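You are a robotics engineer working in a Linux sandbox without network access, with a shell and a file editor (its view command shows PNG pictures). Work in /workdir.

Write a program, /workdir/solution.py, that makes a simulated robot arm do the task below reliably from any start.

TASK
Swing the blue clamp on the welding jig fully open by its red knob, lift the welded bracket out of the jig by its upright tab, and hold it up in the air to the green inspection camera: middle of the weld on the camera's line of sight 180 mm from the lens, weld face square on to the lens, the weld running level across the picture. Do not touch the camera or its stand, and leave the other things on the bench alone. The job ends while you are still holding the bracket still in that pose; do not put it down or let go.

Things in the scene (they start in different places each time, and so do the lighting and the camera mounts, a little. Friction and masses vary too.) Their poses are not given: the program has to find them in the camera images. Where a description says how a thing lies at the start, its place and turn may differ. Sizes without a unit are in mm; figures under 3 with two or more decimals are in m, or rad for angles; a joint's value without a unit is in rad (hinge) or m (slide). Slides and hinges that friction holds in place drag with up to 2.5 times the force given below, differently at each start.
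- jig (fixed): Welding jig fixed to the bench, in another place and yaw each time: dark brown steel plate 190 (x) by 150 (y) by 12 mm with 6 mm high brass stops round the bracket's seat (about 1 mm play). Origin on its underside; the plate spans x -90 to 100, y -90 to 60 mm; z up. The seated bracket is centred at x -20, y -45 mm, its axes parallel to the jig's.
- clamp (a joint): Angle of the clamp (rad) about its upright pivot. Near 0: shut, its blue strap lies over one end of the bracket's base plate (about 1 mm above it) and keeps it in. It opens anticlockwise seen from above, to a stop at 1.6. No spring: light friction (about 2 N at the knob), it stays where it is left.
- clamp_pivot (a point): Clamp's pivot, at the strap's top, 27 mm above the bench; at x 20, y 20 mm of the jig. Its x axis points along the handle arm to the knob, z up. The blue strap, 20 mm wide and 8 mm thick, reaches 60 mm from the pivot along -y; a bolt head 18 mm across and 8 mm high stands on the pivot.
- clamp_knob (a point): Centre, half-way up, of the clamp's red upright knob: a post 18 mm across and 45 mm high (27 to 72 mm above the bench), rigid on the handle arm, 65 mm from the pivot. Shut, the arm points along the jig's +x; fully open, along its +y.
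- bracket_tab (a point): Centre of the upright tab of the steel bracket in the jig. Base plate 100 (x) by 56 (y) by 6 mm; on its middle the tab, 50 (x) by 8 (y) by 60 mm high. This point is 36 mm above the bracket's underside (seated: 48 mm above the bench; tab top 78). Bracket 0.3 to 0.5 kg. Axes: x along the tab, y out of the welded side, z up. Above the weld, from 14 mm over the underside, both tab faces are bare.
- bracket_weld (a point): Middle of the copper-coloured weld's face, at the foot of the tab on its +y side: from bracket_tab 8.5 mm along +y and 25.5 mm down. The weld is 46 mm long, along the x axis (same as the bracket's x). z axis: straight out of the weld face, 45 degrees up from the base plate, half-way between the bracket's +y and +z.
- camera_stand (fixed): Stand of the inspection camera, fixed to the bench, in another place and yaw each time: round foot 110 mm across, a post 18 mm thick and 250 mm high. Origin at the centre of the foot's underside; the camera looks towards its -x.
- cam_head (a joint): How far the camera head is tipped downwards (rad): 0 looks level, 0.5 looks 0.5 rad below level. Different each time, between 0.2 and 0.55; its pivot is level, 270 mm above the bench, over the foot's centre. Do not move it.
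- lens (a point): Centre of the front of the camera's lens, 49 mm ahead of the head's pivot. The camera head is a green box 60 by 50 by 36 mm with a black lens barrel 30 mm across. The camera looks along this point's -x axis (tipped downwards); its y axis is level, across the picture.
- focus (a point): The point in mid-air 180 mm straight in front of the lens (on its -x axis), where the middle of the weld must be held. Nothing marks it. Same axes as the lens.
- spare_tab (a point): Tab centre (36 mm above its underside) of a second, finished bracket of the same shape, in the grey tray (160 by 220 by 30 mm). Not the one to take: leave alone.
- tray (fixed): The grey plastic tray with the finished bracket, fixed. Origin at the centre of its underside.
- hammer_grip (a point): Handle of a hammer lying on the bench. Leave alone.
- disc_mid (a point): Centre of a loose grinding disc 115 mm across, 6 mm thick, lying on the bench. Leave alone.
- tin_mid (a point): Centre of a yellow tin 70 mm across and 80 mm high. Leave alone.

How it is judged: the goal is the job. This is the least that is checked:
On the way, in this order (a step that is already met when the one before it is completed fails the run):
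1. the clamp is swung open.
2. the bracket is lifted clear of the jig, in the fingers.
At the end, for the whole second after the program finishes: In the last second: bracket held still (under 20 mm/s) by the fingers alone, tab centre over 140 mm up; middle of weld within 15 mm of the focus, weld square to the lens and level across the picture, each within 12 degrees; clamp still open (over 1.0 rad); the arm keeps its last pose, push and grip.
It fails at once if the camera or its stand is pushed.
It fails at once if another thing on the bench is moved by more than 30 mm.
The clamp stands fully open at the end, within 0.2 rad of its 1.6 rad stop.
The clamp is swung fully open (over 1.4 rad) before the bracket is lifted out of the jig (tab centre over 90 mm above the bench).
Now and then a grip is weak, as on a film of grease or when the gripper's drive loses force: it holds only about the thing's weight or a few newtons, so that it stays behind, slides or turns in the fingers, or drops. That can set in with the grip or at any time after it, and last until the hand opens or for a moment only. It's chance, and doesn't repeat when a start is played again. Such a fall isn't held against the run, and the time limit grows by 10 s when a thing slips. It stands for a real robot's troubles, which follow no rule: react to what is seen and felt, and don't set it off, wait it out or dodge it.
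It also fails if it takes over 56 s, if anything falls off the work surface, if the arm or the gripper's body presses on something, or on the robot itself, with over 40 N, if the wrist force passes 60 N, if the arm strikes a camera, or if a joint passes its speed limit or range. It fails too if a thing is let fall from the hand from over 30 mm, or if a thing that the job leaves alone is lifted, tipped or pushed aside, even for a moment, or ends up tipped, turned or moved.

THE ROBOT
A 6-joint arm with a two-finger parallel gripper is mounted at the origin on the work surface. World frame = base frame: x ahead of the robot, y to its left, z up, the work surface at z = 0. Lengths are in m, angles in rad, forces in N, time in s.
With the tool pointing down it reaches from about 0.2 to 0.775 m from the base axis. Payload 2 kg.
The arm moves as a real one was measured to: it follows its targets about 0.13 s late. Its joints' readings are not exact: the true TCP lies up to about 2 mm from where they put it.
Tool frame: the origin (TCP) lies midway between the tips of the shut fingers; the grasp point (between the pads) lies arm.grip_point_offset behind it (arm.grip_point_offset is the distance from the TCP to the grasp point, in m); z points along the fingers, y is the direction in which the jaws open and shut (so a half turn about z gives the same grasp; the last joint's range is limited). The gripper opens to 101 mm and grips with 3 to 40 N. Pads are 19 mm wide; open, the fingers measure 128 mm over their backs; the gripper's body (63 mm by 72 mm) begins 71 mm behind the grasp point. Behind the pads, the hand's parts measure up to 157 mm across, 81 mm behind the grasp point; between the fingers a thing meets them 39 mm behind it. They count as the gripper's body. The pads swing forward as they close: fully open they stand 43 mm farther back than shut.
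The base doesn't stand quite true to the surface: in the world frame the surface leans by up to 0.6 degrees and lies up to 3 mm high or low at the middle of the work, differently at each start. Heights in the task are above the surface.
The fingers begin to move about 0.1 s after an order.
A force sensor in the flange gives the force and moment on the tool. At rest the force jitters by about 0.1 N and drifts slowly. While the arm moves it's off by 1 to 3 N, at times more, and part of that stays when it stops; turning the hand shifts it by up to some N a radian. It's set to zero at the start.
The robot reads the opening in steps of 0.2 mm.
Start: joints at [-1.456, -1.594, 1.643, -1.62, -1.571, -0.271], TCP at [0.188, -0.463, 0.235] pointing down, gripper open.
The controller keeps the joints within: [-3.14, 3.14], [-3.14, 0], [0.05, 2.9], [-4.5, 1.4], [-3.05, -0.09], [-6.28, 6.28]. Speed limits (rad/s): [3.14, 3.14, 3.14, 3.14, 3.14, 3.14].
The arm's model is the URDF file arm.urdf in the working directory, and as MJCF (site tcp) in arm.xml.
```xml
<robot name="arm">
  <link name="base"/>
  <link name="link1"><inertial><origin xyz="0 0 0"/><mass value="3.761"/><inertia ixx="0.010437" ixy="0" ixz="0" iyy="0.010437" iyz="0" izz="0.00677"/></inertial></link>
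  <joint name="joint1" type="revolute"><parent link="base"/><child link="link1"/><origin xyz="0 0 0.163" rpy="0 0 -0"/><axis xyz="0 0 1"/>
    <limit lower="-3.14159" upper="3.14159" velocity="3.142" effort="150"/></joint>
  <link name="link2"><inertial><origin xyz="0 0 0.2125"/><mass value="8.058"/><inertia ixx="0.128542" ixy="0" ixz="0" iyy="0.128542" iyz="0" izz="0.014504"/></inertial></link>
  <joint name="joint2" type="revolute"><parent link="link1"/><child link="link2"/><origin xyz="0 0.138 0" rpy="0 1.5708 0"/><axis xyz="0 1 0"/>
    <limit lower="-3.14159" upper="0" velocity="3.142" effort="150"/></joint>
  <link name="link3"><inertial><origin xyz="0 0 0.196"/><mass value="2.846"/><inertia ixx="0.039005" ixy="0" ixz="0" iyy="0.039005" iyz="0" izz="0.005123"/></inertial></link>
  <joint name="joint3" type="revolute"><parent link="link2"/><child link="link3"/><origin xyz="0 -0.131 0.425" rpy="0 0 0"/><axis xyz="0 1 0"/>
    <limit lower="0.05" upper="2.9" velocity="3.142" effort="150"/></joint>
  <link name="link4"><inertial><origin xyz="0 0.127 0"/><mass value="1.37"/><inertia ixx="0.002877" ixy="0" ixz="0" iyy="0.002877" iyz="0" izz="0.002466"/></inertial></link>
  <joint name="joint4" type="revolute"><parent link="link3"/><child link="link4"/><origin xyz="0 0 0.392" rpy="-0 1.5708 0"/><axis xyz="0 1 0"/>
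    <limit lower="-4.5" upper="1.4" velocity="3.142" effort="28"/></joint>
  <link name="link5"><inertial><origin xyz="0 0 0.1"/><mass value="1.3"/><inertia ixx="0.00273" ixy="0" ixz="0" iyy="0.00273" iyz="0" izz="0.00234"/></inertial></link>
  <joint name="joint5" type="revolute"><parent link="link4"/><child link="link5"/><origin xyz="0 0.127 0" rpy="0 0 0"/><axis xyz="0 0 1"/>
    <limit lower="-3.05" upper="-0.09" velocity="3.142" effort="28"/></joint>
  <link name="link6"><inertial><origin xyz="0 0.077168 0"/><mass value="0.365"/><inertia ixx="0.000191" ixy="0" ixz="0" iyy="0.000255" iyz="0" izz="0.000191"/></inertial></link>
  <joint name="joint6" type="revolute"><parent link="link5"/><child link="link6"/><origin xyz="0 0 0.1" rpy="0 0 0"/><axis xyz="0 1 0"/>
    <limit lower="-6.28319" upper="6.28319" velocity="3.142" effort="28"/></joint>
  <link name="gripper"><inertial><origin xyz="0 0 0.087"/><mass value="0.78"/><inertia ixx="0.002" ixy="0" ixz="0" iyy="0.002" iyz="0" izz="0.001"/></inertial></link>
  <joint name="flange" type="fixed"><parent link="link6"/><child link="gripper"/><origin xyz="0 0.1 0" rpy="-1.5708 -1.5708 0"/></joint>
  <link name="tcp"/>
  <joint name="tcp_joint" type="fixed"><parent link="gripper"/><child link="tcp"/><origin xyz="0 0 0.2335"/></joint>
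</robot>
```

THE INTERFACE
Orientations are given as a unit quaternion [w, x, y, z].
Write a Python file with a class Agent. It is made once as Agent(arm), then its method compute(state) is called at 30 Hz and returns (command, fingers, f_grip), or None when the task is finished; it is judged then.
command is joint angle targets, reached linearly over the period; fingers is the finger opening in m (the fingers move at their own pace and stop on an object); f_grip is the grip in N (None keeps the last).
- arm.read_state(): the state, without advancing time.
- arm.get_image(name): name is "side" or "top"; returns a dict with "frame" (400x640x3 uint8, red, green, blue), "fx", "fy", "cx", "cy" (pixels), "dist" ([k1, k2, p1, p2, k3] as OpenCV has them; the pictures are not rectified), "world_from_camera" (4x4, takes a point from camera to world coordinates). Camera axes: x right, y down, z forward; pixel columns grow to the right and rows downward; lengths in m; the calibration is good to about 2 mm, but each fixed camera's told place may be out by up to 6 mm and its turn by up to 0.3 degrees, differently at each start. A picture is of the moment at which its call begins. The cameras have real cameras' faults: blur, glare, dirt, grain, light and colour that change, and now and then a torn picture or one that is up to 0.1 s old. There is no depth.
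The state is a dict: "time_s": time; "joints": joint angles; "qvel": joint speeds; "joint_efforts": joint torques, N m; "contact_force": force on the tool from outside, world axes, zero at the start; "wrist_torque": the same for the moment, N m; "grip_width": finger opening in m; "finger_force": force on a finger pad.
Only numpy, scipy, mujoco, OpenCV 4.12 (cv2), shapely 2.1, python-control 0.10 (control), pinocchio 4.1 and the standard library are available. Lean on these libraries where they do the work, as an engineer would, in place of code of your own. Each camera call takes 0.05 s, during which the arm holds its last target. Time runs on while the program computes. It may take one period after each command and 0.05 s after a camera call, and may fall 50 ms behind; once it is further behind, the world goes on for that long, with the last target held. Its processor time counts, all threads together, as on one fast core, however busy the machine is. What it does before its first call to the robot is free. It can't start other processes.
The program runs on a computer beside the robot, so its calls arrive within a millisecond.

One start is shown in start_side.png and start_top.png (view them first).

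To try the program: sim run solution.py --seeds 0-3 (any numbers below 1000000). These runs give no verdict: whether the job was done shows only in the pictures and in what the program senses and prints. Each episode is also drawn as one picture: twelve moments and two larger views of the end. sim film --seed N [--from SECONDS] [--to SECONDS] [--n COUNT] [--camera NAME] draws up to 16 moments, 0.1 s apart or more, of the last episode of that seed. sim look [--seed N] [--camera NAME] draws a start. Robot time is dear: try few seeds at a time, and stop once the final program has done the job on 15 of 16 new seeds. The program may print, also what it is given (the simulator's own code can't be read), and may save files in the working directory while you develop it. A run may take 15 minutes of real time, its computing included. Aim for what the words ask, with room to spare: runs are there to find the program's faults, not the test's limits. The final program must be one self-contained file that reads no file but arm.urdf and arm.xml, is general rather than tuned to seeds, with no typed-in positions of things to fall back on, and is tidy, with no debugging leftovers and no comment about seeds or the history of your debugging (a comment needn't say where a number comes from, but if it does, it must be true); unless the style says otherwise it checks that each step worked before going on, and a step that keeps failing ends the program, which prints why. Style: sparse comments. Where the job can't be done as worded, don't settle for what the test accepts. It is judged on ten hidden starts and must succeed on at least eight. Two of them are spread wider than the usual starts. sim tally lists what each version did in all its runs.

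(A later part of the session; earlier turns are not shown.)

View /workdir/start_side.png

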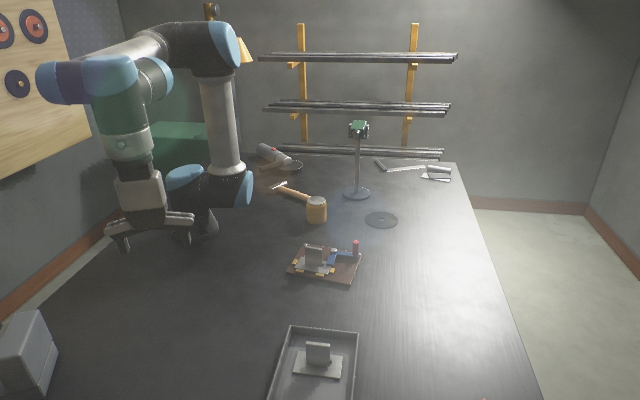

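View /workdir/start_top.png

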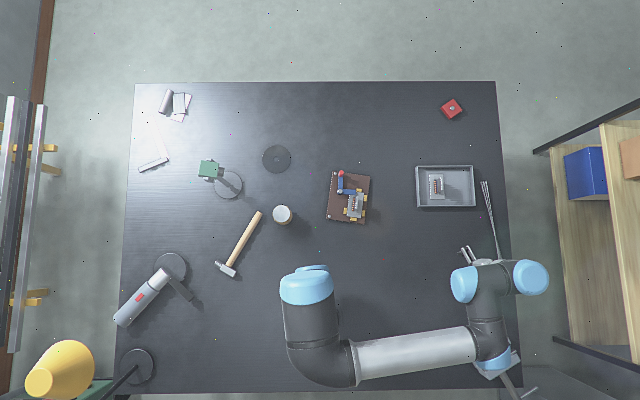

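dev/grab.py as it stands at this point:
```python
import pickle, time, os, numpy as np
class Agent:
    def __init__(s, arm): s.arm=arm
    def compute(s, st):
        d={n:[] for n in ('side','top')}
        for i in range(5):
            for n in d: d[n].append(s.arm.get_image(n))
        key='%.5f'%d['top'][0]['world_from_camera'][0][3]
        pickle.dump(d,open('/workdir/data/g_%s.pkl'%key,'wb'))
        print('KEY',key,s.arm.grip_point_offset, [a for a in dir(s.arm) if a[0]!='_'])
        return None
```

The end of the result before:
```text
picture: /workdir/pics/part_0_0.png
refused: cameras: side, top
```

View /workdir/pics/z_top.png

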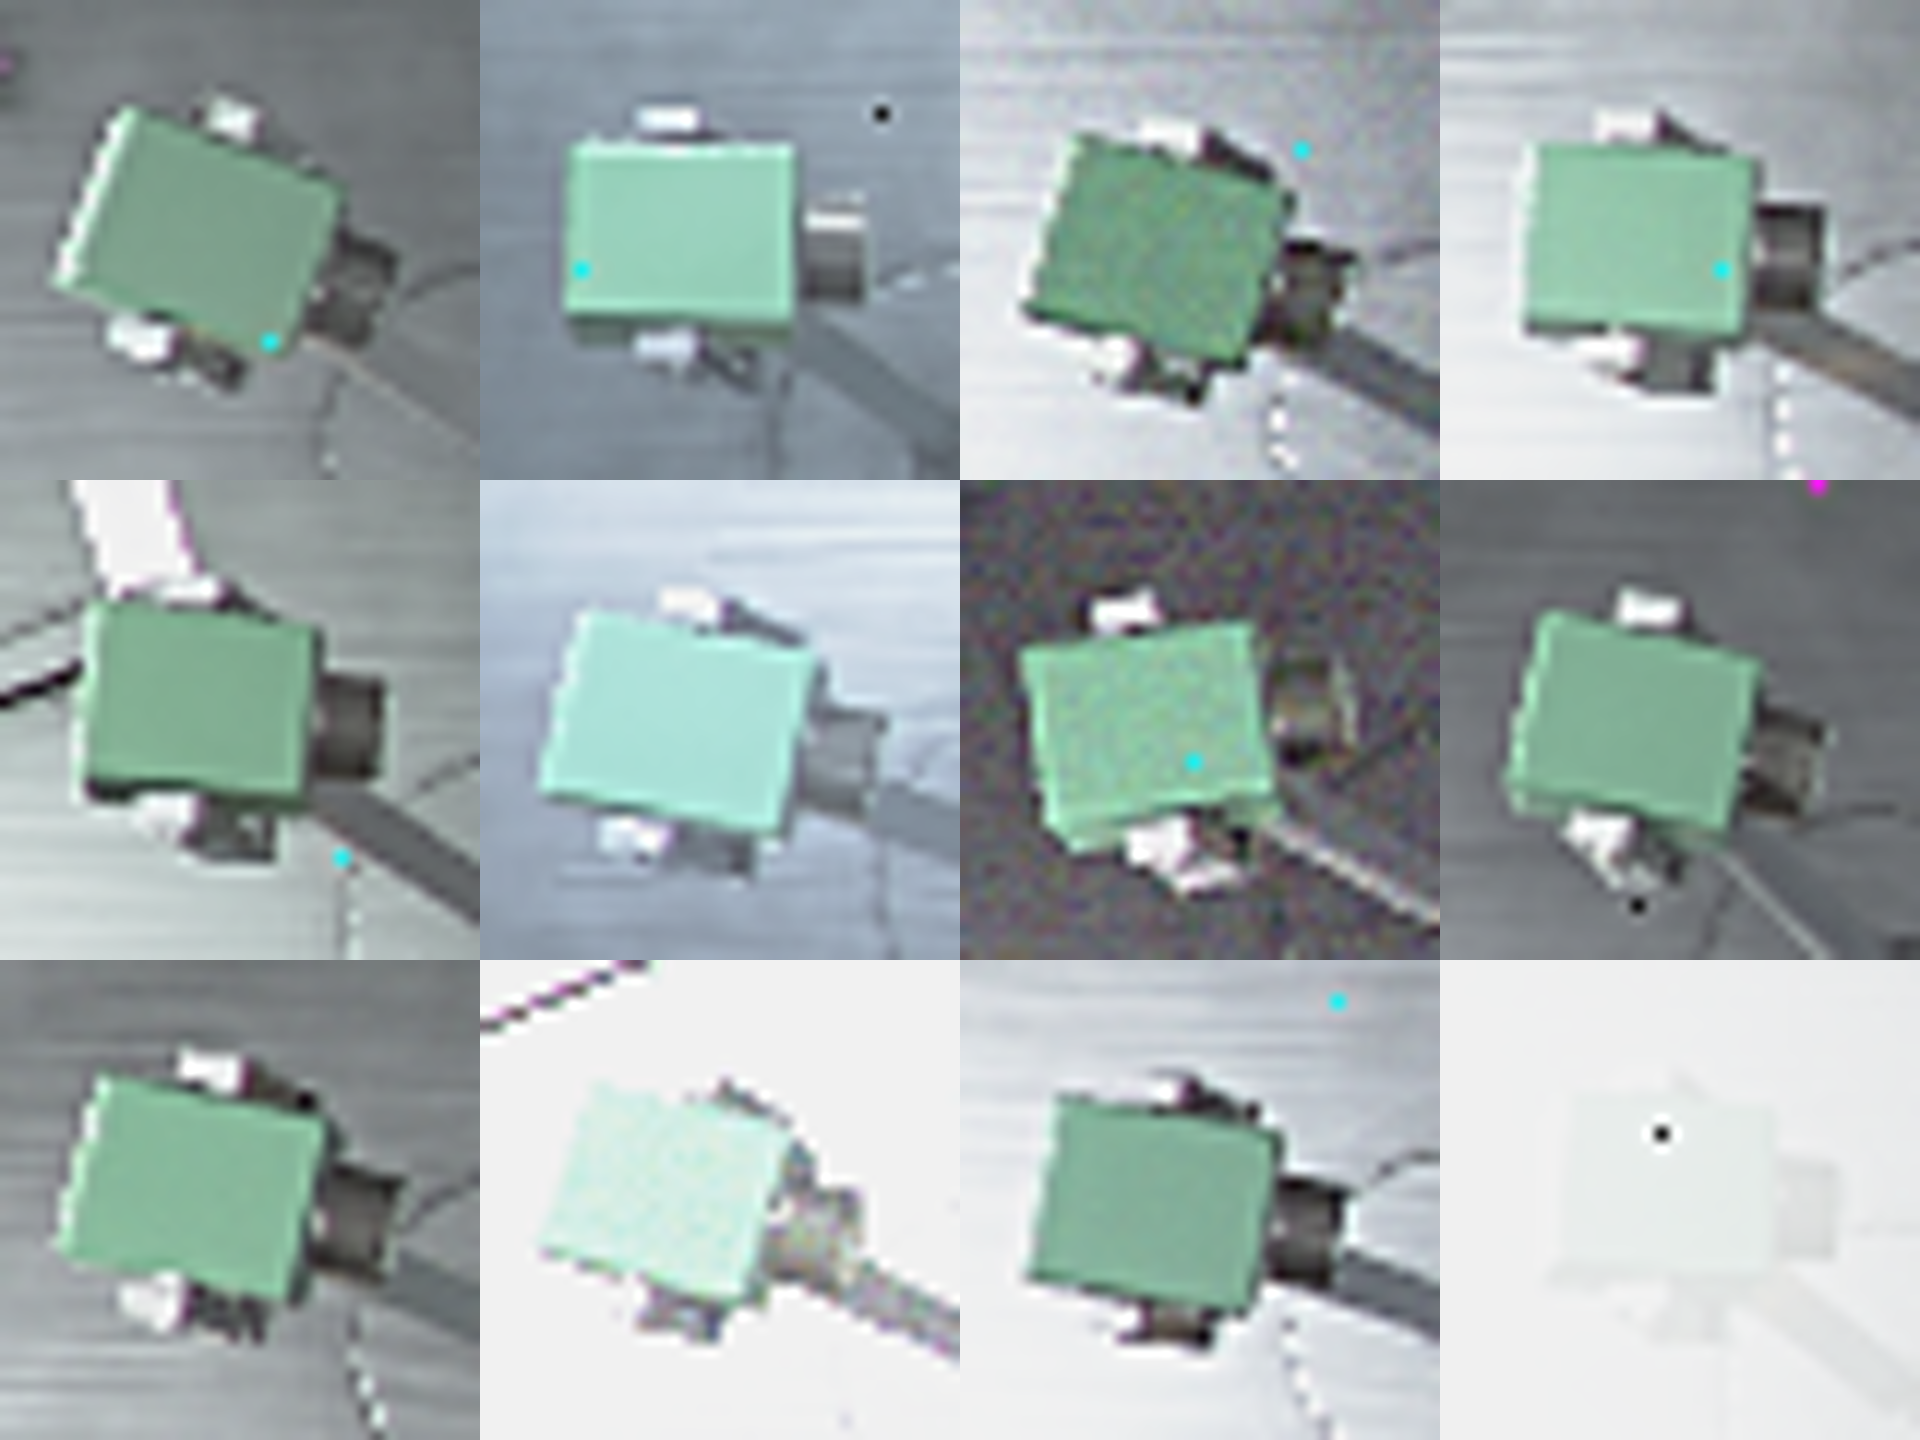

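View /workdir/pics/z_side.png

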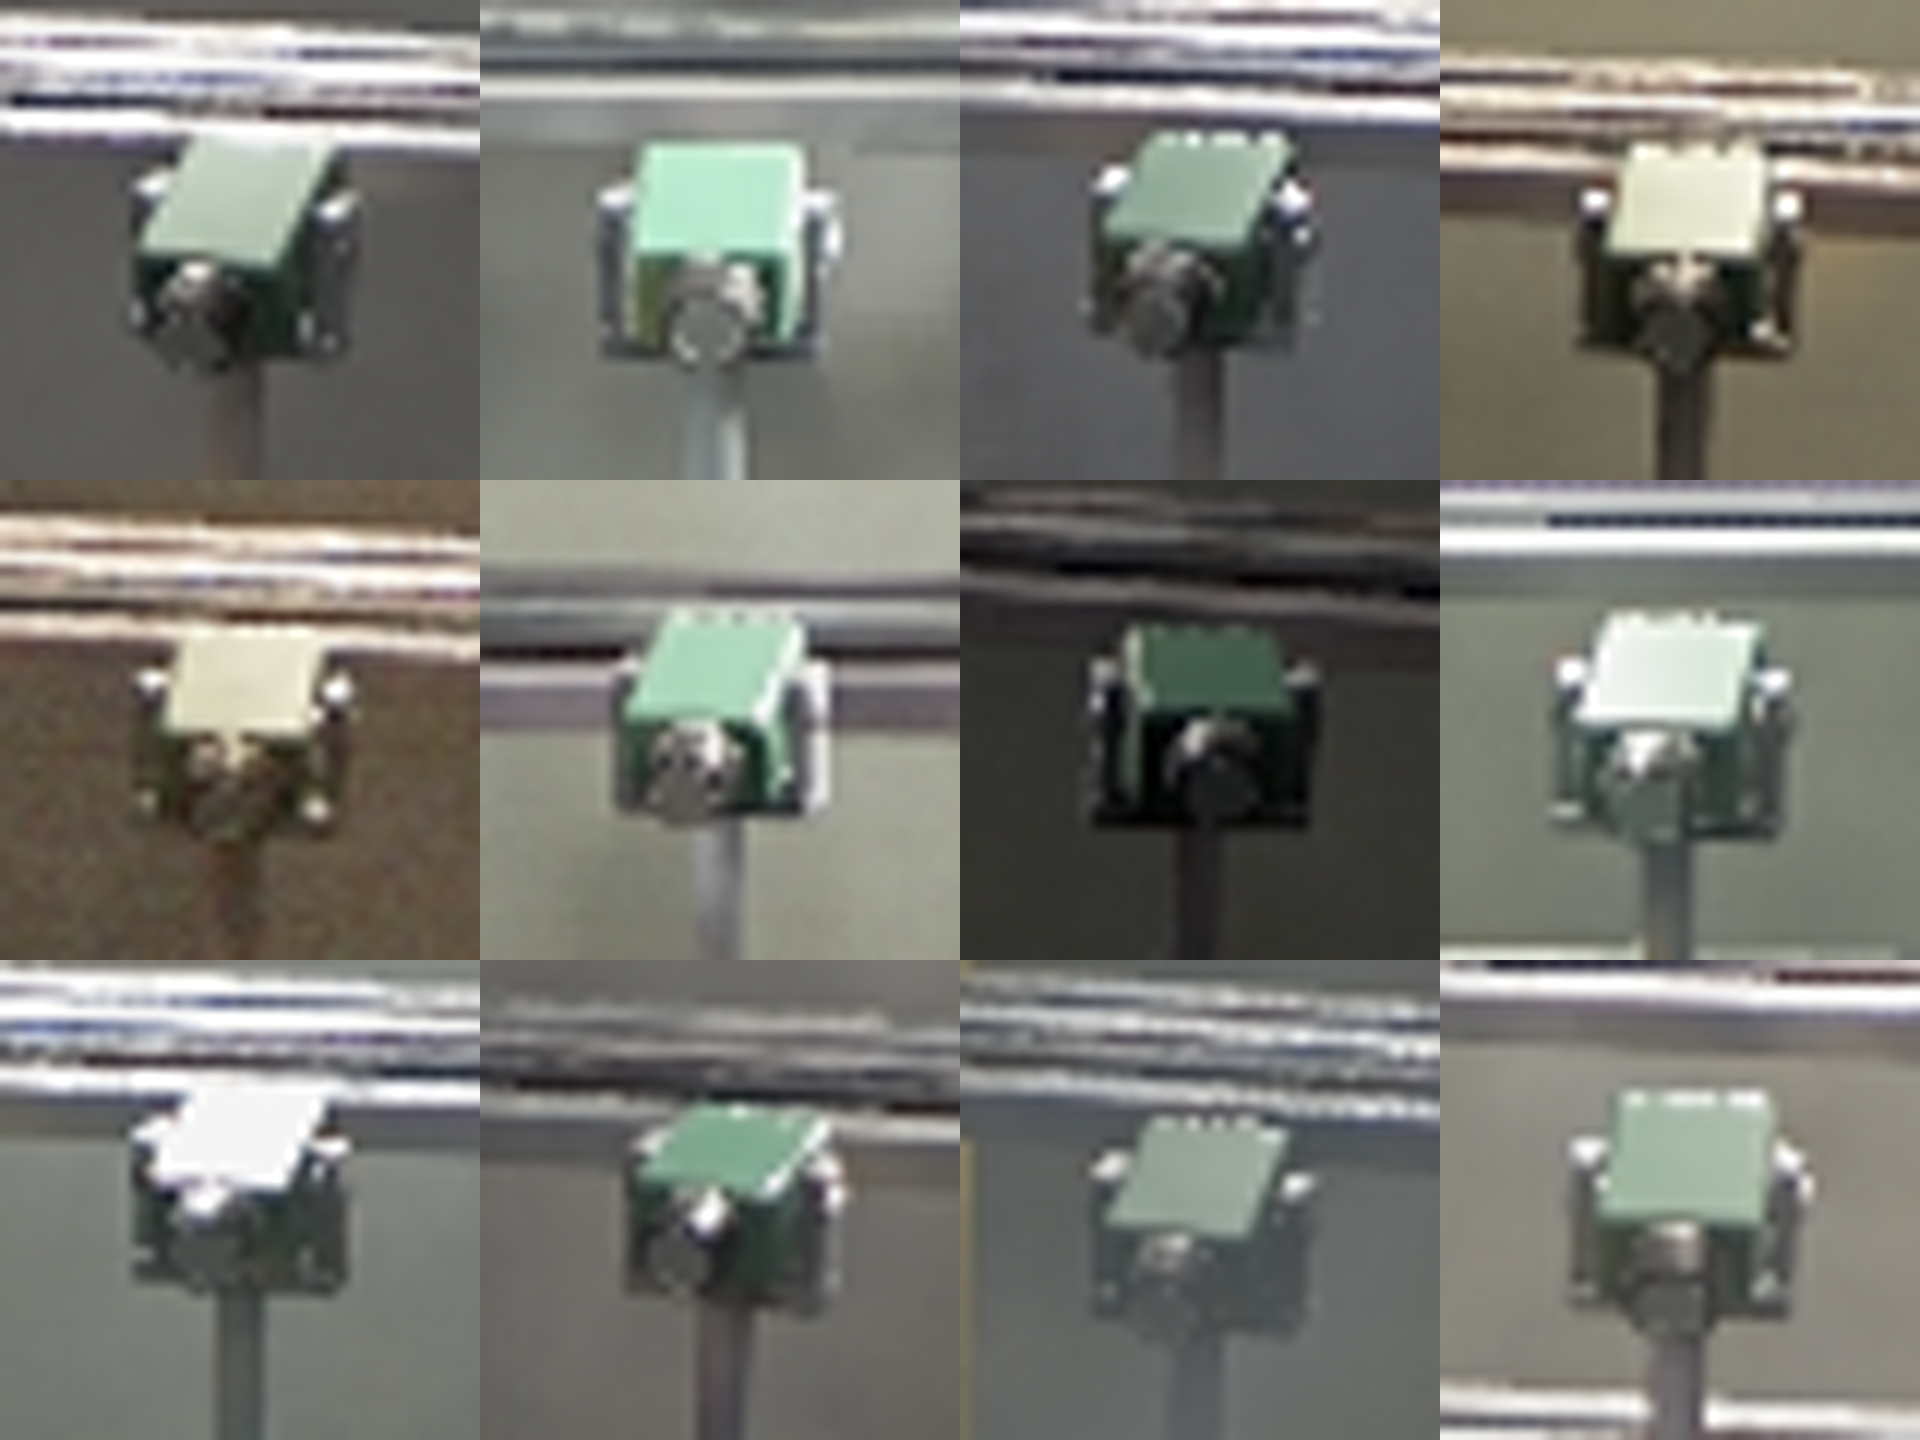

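```bash
cd /workdir; cat > dev/zoom2.py <<'E'
import pickle,cv2,numpy as np
J={0:((374,184),(337,292)),1:((316,181),(357,245)),5:((357,197),(323,282)),11:((387,210),(305,300))}
out=[]
for k,n in enumerate(('top','side')):
    r=[]
    for i in J:
        u,v=J[i][k]
        im=np.mean([f['frame'] for f in pickle.load(open(f'data/s{i}.pkl','rb'))[n]],0).astype('u1')[...,::-1]
        h=[36,48][k]
        r.append(cv2.resize(im[v-h:v+h,u-h:u+h],(500,500),interpolation=cv2.INTER_CUBIC))
    out.append(np.hstack(r))
cv2.imwrite(f'pics/z_jig.png',np.vstack(out))
for i in range(12):
  d=pickle.load(open(f'data/s{i}.pkl','rb'))
  for n in d:
    F=np.array([f['frame'] for f in d[n]],'f4'); g=F.mean(3)
    print(i,n,F.mean((1,2,3)).round(1),np.median(F.std(0)).round(2),[np.round(cv2.phaseCorrelate(g[0],x)[0],2).tolist() for x in g[1:]], np.abs(d[n][0]['world_from_camera']-d[n][-1]['world_from_camera']).max())
E
python3 dev/zoom2.py
```

View /workdir/pics/z_jig.png

View /workdir/pics/part_0_0.png

```text
0 side [101. 101. 101. 101. 107. 101.] 2.41 [[0.0, 0.0], [0.01, 0.0], [0.0, 0.0], [0.0, 0.01], [0.01, 0.0]] 0.0
0 top [126.  126.1 126.1 126.  126.1 125.9] 1.07 [[0.0, -0.0], [-0.0, -0.0], [-0.0, 0.0], [0.0, -0.0], [0.0, -0.0]] 0.0
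1 side [157.6 138.8 142.6 138.3 138.2 120.7] 11.16 [[-0.0, -0.0], [0.0, -0.0], [0.0, -0.01], [-0.0, -0.01], [-0.0, -0.0]] 0.0
1 top [135.2 135.2 135.2 135.2 135.1 135.2] 1.21 [[-0.01, -0.01], [-0.01, -0.0], [-0.0, -0.01], [-0.01, 0.0], [-0.0, -0.0]] 0.0
2 side [100.5 100.6 100.6 102.9 100.5] 1.33 [[-0.01, 0.0], [-0.01, 0.0], [-0.01, -0.0], [-0.0, -0.0]] 0.0
2 top [121.7 121.3 122.1 122.8 122.8] 9.72 [[-0.0, -0.0], [0.0, -0.01], [-0.01, 0.0], [-0.0, -0.02]] 0.0
3 side [105.2 105.1  89.6 105.2 128. ] 12.79 [[-0.0, 0.0], [0.0, -0.01], [0.0, 0.0], [-0.01, 0.02]] 0.0
3 top [125.5 125.5 125.5 125.3 125.5] 2.87 [[-0.01, -0.01], [-0.01, -0.01], [-0.0, -0.0], [-0.01, -0.01]] 0.0
4 side [136.1  89.3  69.3  88.7 102.1] 23.69 [[0.02, -0.07], [0.0, -0.07], [0.04, -0.06], [0.01, -0.05]] 0.0
4 top [118.6 118.4 119.7 121.  120.6] 3.5 [[-0.01, 0.0], [0.0, -0.0], [0.02, -0.01], [0.02, -0.0]] 0.0
5 side [150.6 111.1 116.7 173.9 146.2] 25.86 [[0.02, 0.01], [0.01, 0.01], [-0.01, 0.01], [0.01, -0.0]] 0.0
5 top [151.3 151.3 151.5 151.4 151.4] 0.98 [[0.0, -0.0], [-0.0, 0.0], [0.0, -0.0], [-0.0, -0.0]] 0.0
6 side [65.1 73.9 63.7 76.  62.6] 5.85 [[-0.0, 0.01], [-0.0, -0.01], [0.0, 0.01], [0.0, -0.01]] 0.0
6 top [133.4 134.5 134.5 134.  133.7] 11.06 [[-0.01, 0.01], [-0.0, -0.0], [-0.02, 0.02], [0.01, -0.01]] 0.0
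7 side [112.4 103.8 112.7 125.5 166.9] 23.48 [[-0.0, -0.01], [-0.0, 0.0], [-0.01, 0.03], [-0.04, 0.09]] 0.0
7 top [129.1 129.4 129.4 129.1 128.9] 1.17 [[0.0, -0.0], [-0.0, 0.01], [-0.0, -0.0], [0.01, -0.0]] 0.0
8 side [121.1 119.6 108.8  96.4 112.9] 8.8 [[-0.0, 0.0], [0.01, -0.01], [0.01, -0.02], [0.0, -0.01]] 0.0
8 top [115.6 118.1 118.8 117.2 114.7] 5.27 [[-0.01, 0.01], [-0.0, 0.01], [-0.01, 0.0], [0.0, -0.0]] 0.0
9 side [120.4  84.4 134.3 111.5 111.4] 15.92 [[0.01, -0.01], [-0.02, 0.0], [0.01, -0.0], [0.01, -0.0]] 0.0
9 top [173.5 172.7 173.  173.  172.7] 14.03 [[-0.02, -0.01], [0.01, -0.02], [0.01, 0.0], [0.0, -0.01]] 0.0
10 side [100.8  89.8 138.4  67.1  68.9] 25.9 [[0.0, -0.02], [-0.0, 0.03], [0.0, -0.04], [0.01, -0.03]] 0.0
10 top [129.4 129.2 129.5 129.4 129.7] 2.58 [[-0.0, 0.0], [-0.0, -0.0], [-0.0, 0.0], [-0.0, -0.0]] 0.0
11 side [146.  139.6 116.8 133.4 146.6] 18.04 [[0.02, -0.02], [0.03, -0.05], [0.03, -0.05], [0.01, -0.04]] 0.0
11 top [186.8 183.  176.4 176.1 182.4] 15.98 [[0.0, 0.04], [0.0, 0.03], [-0.0, -0.0], [0.01, -0.02]] 0.0
```

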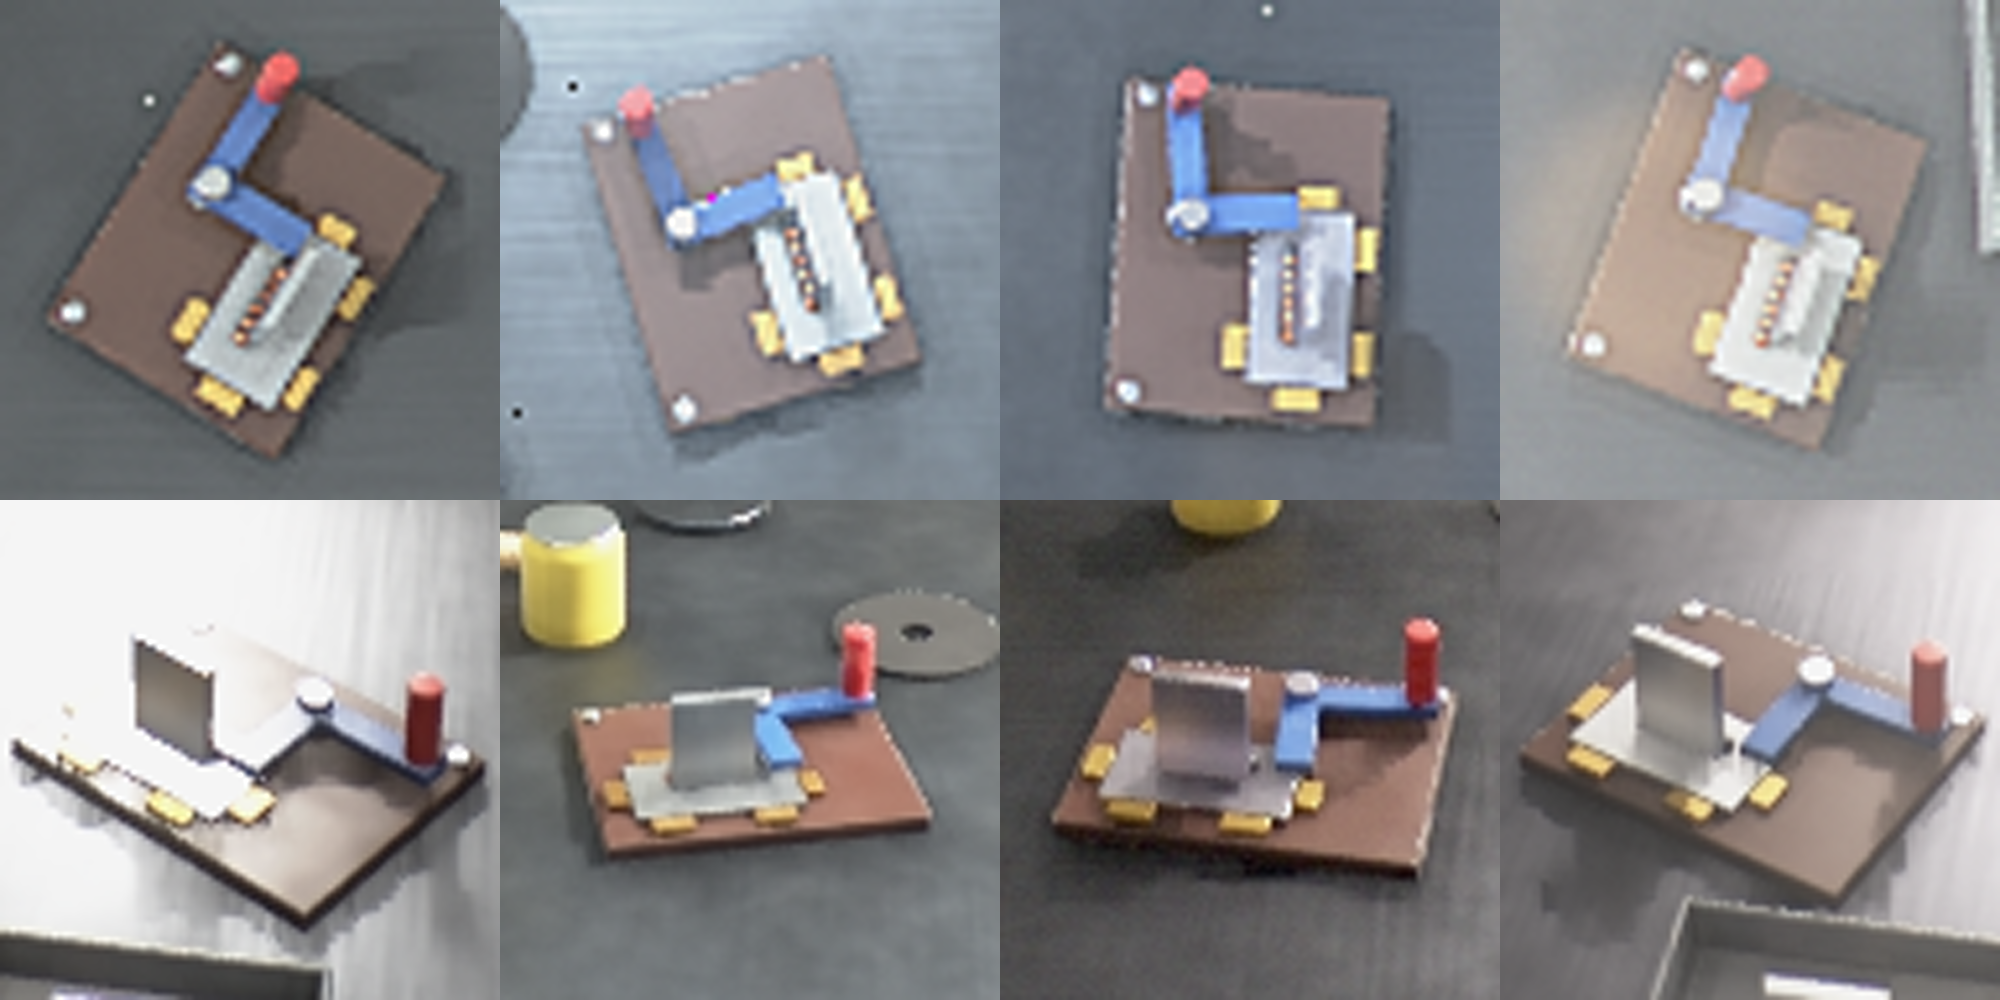

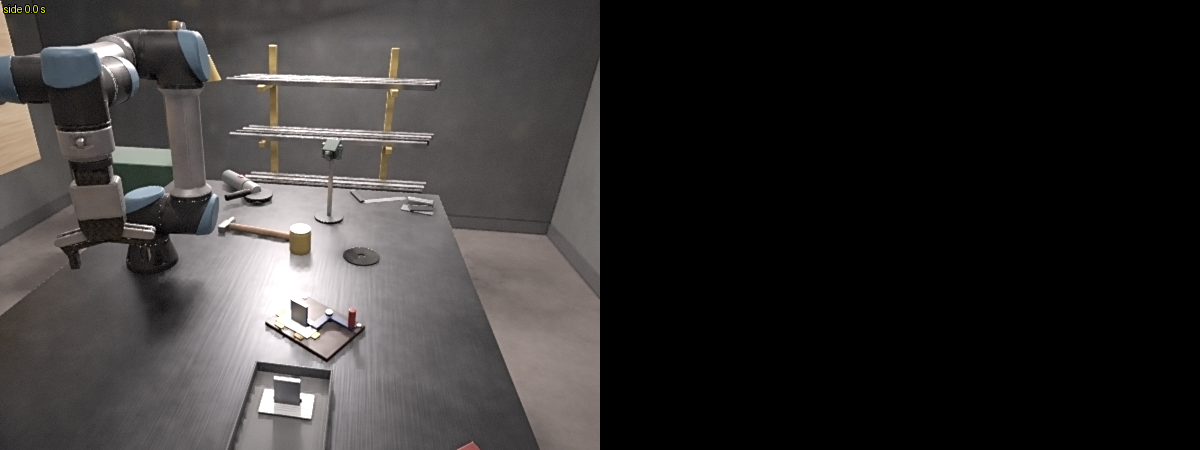

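```bash
cd /workdir; python3 -c "import matplotlib" ; cat > dev/esf.py <<'E'
import pickle,cv2,numpy as np
np.set_printoptions(linewidth=200,suppress=True)
def esf(g,xs,y0,y1):
    c=[]
    for x in xs:
        d=np.abs(np.diff(g[y0:y1,x])); k=d[2:-2].argmax()+2; w=d[k-1:k+2]; c.append(y0+k+.5+(w[2]-w[0])/w.sum())
    c=np.array(c);ok=np.ones(len(c),bool)
    for _ in range(5):
        p=np.polyfit(xs[ok],c[ok],2); r=c-np.polyval(p,xs); ok=np.abs(r)<max(.5,2*r[ok].std())
    D=np.arange(y0,y1)[:,None]-np.polyval(p,xs[ok]);V=g[y0:y1,xs[ok]]
    b=np.arange(-3.5,3.6,.5)
    return np.array([V[np.abs(D-t)<.15].mean() for t in b]).round(0), r[ok].std().round(2)
for i in range(12):
    d=pickle.load(open(f'data/s{i}.pkl','rb'))
    g=np.mean([f['frame'] for f in d['top']],0).mean(2)
    print(i,'top',*esf(g.T,np.arange(95,140),480,520))
for i in range(12):
    d=pickle.load(open(f'data/s{i}.pkl','rb'))
    g=np.mean([f['frame'] for f in d['side']],0).mean(2)
    print(i,'side',*esf(g.T,np.arange(5,35),45,85))
out=[]
for i,(u,v) in [(0,(352,132)),(2,(334,124)),(7,(368,133)),(11,(360,138)),(1,(348,133)),(5,(335,129))]:
    im=np.mean([f['frame'] for f in pickle.load(open(f'data/s{i}.pkl','rb'))['side']],0)[...,::-1]
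    out.append(cv2.resize((255*(im[v-14:v+16,u-15:u+15]/255)**.7).astype('u1'),None,fx=20,fy=20,interpolation=cv2.INTER_NEAREST))
cv2.imwrite('pics/a.png',np.vstack([np.hstack(out[:3]),np.hstack(out[3:])]))
E
python3 dev/esf.py 2>/dev/null; sim run dev/grab.py --seeds 12 --film; mv data/g_* data/s12.pkl
```

View /workdir/pics/a.png

```text
0 top [ 98.  97.  98.  97.  98.  97.  97. 109. 120. 120. 118. 118. 118. 118. 118.] 0.18
1 top [102. 101. 101.  97.  97.  96. 100. 140. 176. 175. 169. 169. 166. 167. 167.] 0.11
2 top [ 79.  80.  77.  72.  74.  74.  72. 108. 140. 137. 132. 131. 129. 131. 129.] 0.2
3 top [ 82.  81.  81.  80.  80.  80.  78. 101. 124. 118. 118. 114. 117. 113. 117.] 0.18
4 top [ 74.  74.  74.  72.  69.  71.  71. 103. 135. 128. 129. 123. 126. 122. 125.] 0.14
5 top [ 97.  96.  96.  93.  92.  92.  96. 145. 189. 184. 181. 176. 176. 175. 176.] 0.12
6 top [ 72.  72.  68.  68.  68.  71.  69. 101. 128. 133. 126. 130. 124. 126. 123.] 0.22
7 top [ 70.  70.  69.  68.  66.  68.  69. 102. 133. 131. 129. 125. 126. 124. 125.] 0.12
8 top [ 71.  69.  71.  68.  69.  68.  68.  89. 105. 106. 102. 103. 100. 102. 100.] 0.17
9 top [130. 129. 129. 125. 130. 127. 118. 168. 220. 217. 210. 207. 205. 202. 205.] 0.2
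10 top [ 80.  80.  80.  78.  77.  77.  81. 102. 129. 124. 124. 120. 123. 120. 123.] 0.16
11 top [134. 135. 134. 133. 130. 132. 131. 167. 196. 196. 189. 190. 187. 189. 187.] 0.14
0 side [186. 190. 186. 191. 189. 202. 202. 148.  61.  56.  52.  51.  51.  50.  50.] 0.2
1 side [166. 205. 147. 185. 136. 186. 128. 166. 127. 120. 109. 108. 108. 108. 109.] 5.2
2 side [187. 187. 187. 189. 190. 195. 202. 163. 112. 111. 111. 111. 112. 111. 111.] 0.21
3 side [158. 157. 157. 157. 158. 161. 171. 165. 129. 131. 131. 132. 130. 132. 130.] 0.31
4 side [153. 163. 150. 163. 152. 164. 141. 133. 118. 122. 128. 124. 124. 119. 124.] 1.62
5 side [150. 137. 150. 138. 148. 133. 133. 105. 110.  89.  93.  84.  95.  87.  97.] 0.62
6 side [130. 132. 130. 133. 132. 149. 156. 129.  39.  36.  32.  31.  31.  31.  31.] 0.32
7 side [196. 196. 195. 196. 197. 202. 205. 179. 139. 140. 139. 140. 139. 139. 139.] 0.23
8 side [168. 169. 168. 171. 170. 186. 188. 131.  64.  58.  58.  55.  57.  55.  57.] 0.27
9 side [172. 148. 173. 150. 175. 152. 163. 120. 132. 122. 116. 111. 108. 111. 102.] 1.09
10 side [ 86.  48.  80.  46.  80.  65.  83.  94.  92. 116. 110. 125. 111. 126. 109.] 1.4
11 side [186. 187. 186. 188. 189. 196. 191. 137.  77.  74.  73.  74.  74.  74.  74.] 0.17
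seed 12: ran (1.8 s)
  peaks (forces smoothed over 0.04 s; joint_speed as a share of its limit): {'wrist_N': 0.02, 'joint_speed': 0.0}
  printed:
    KEY 0.21364 0.015 ['MotionError', 'get_image', 'grip_point_offset', 'read_state']
1 run
```

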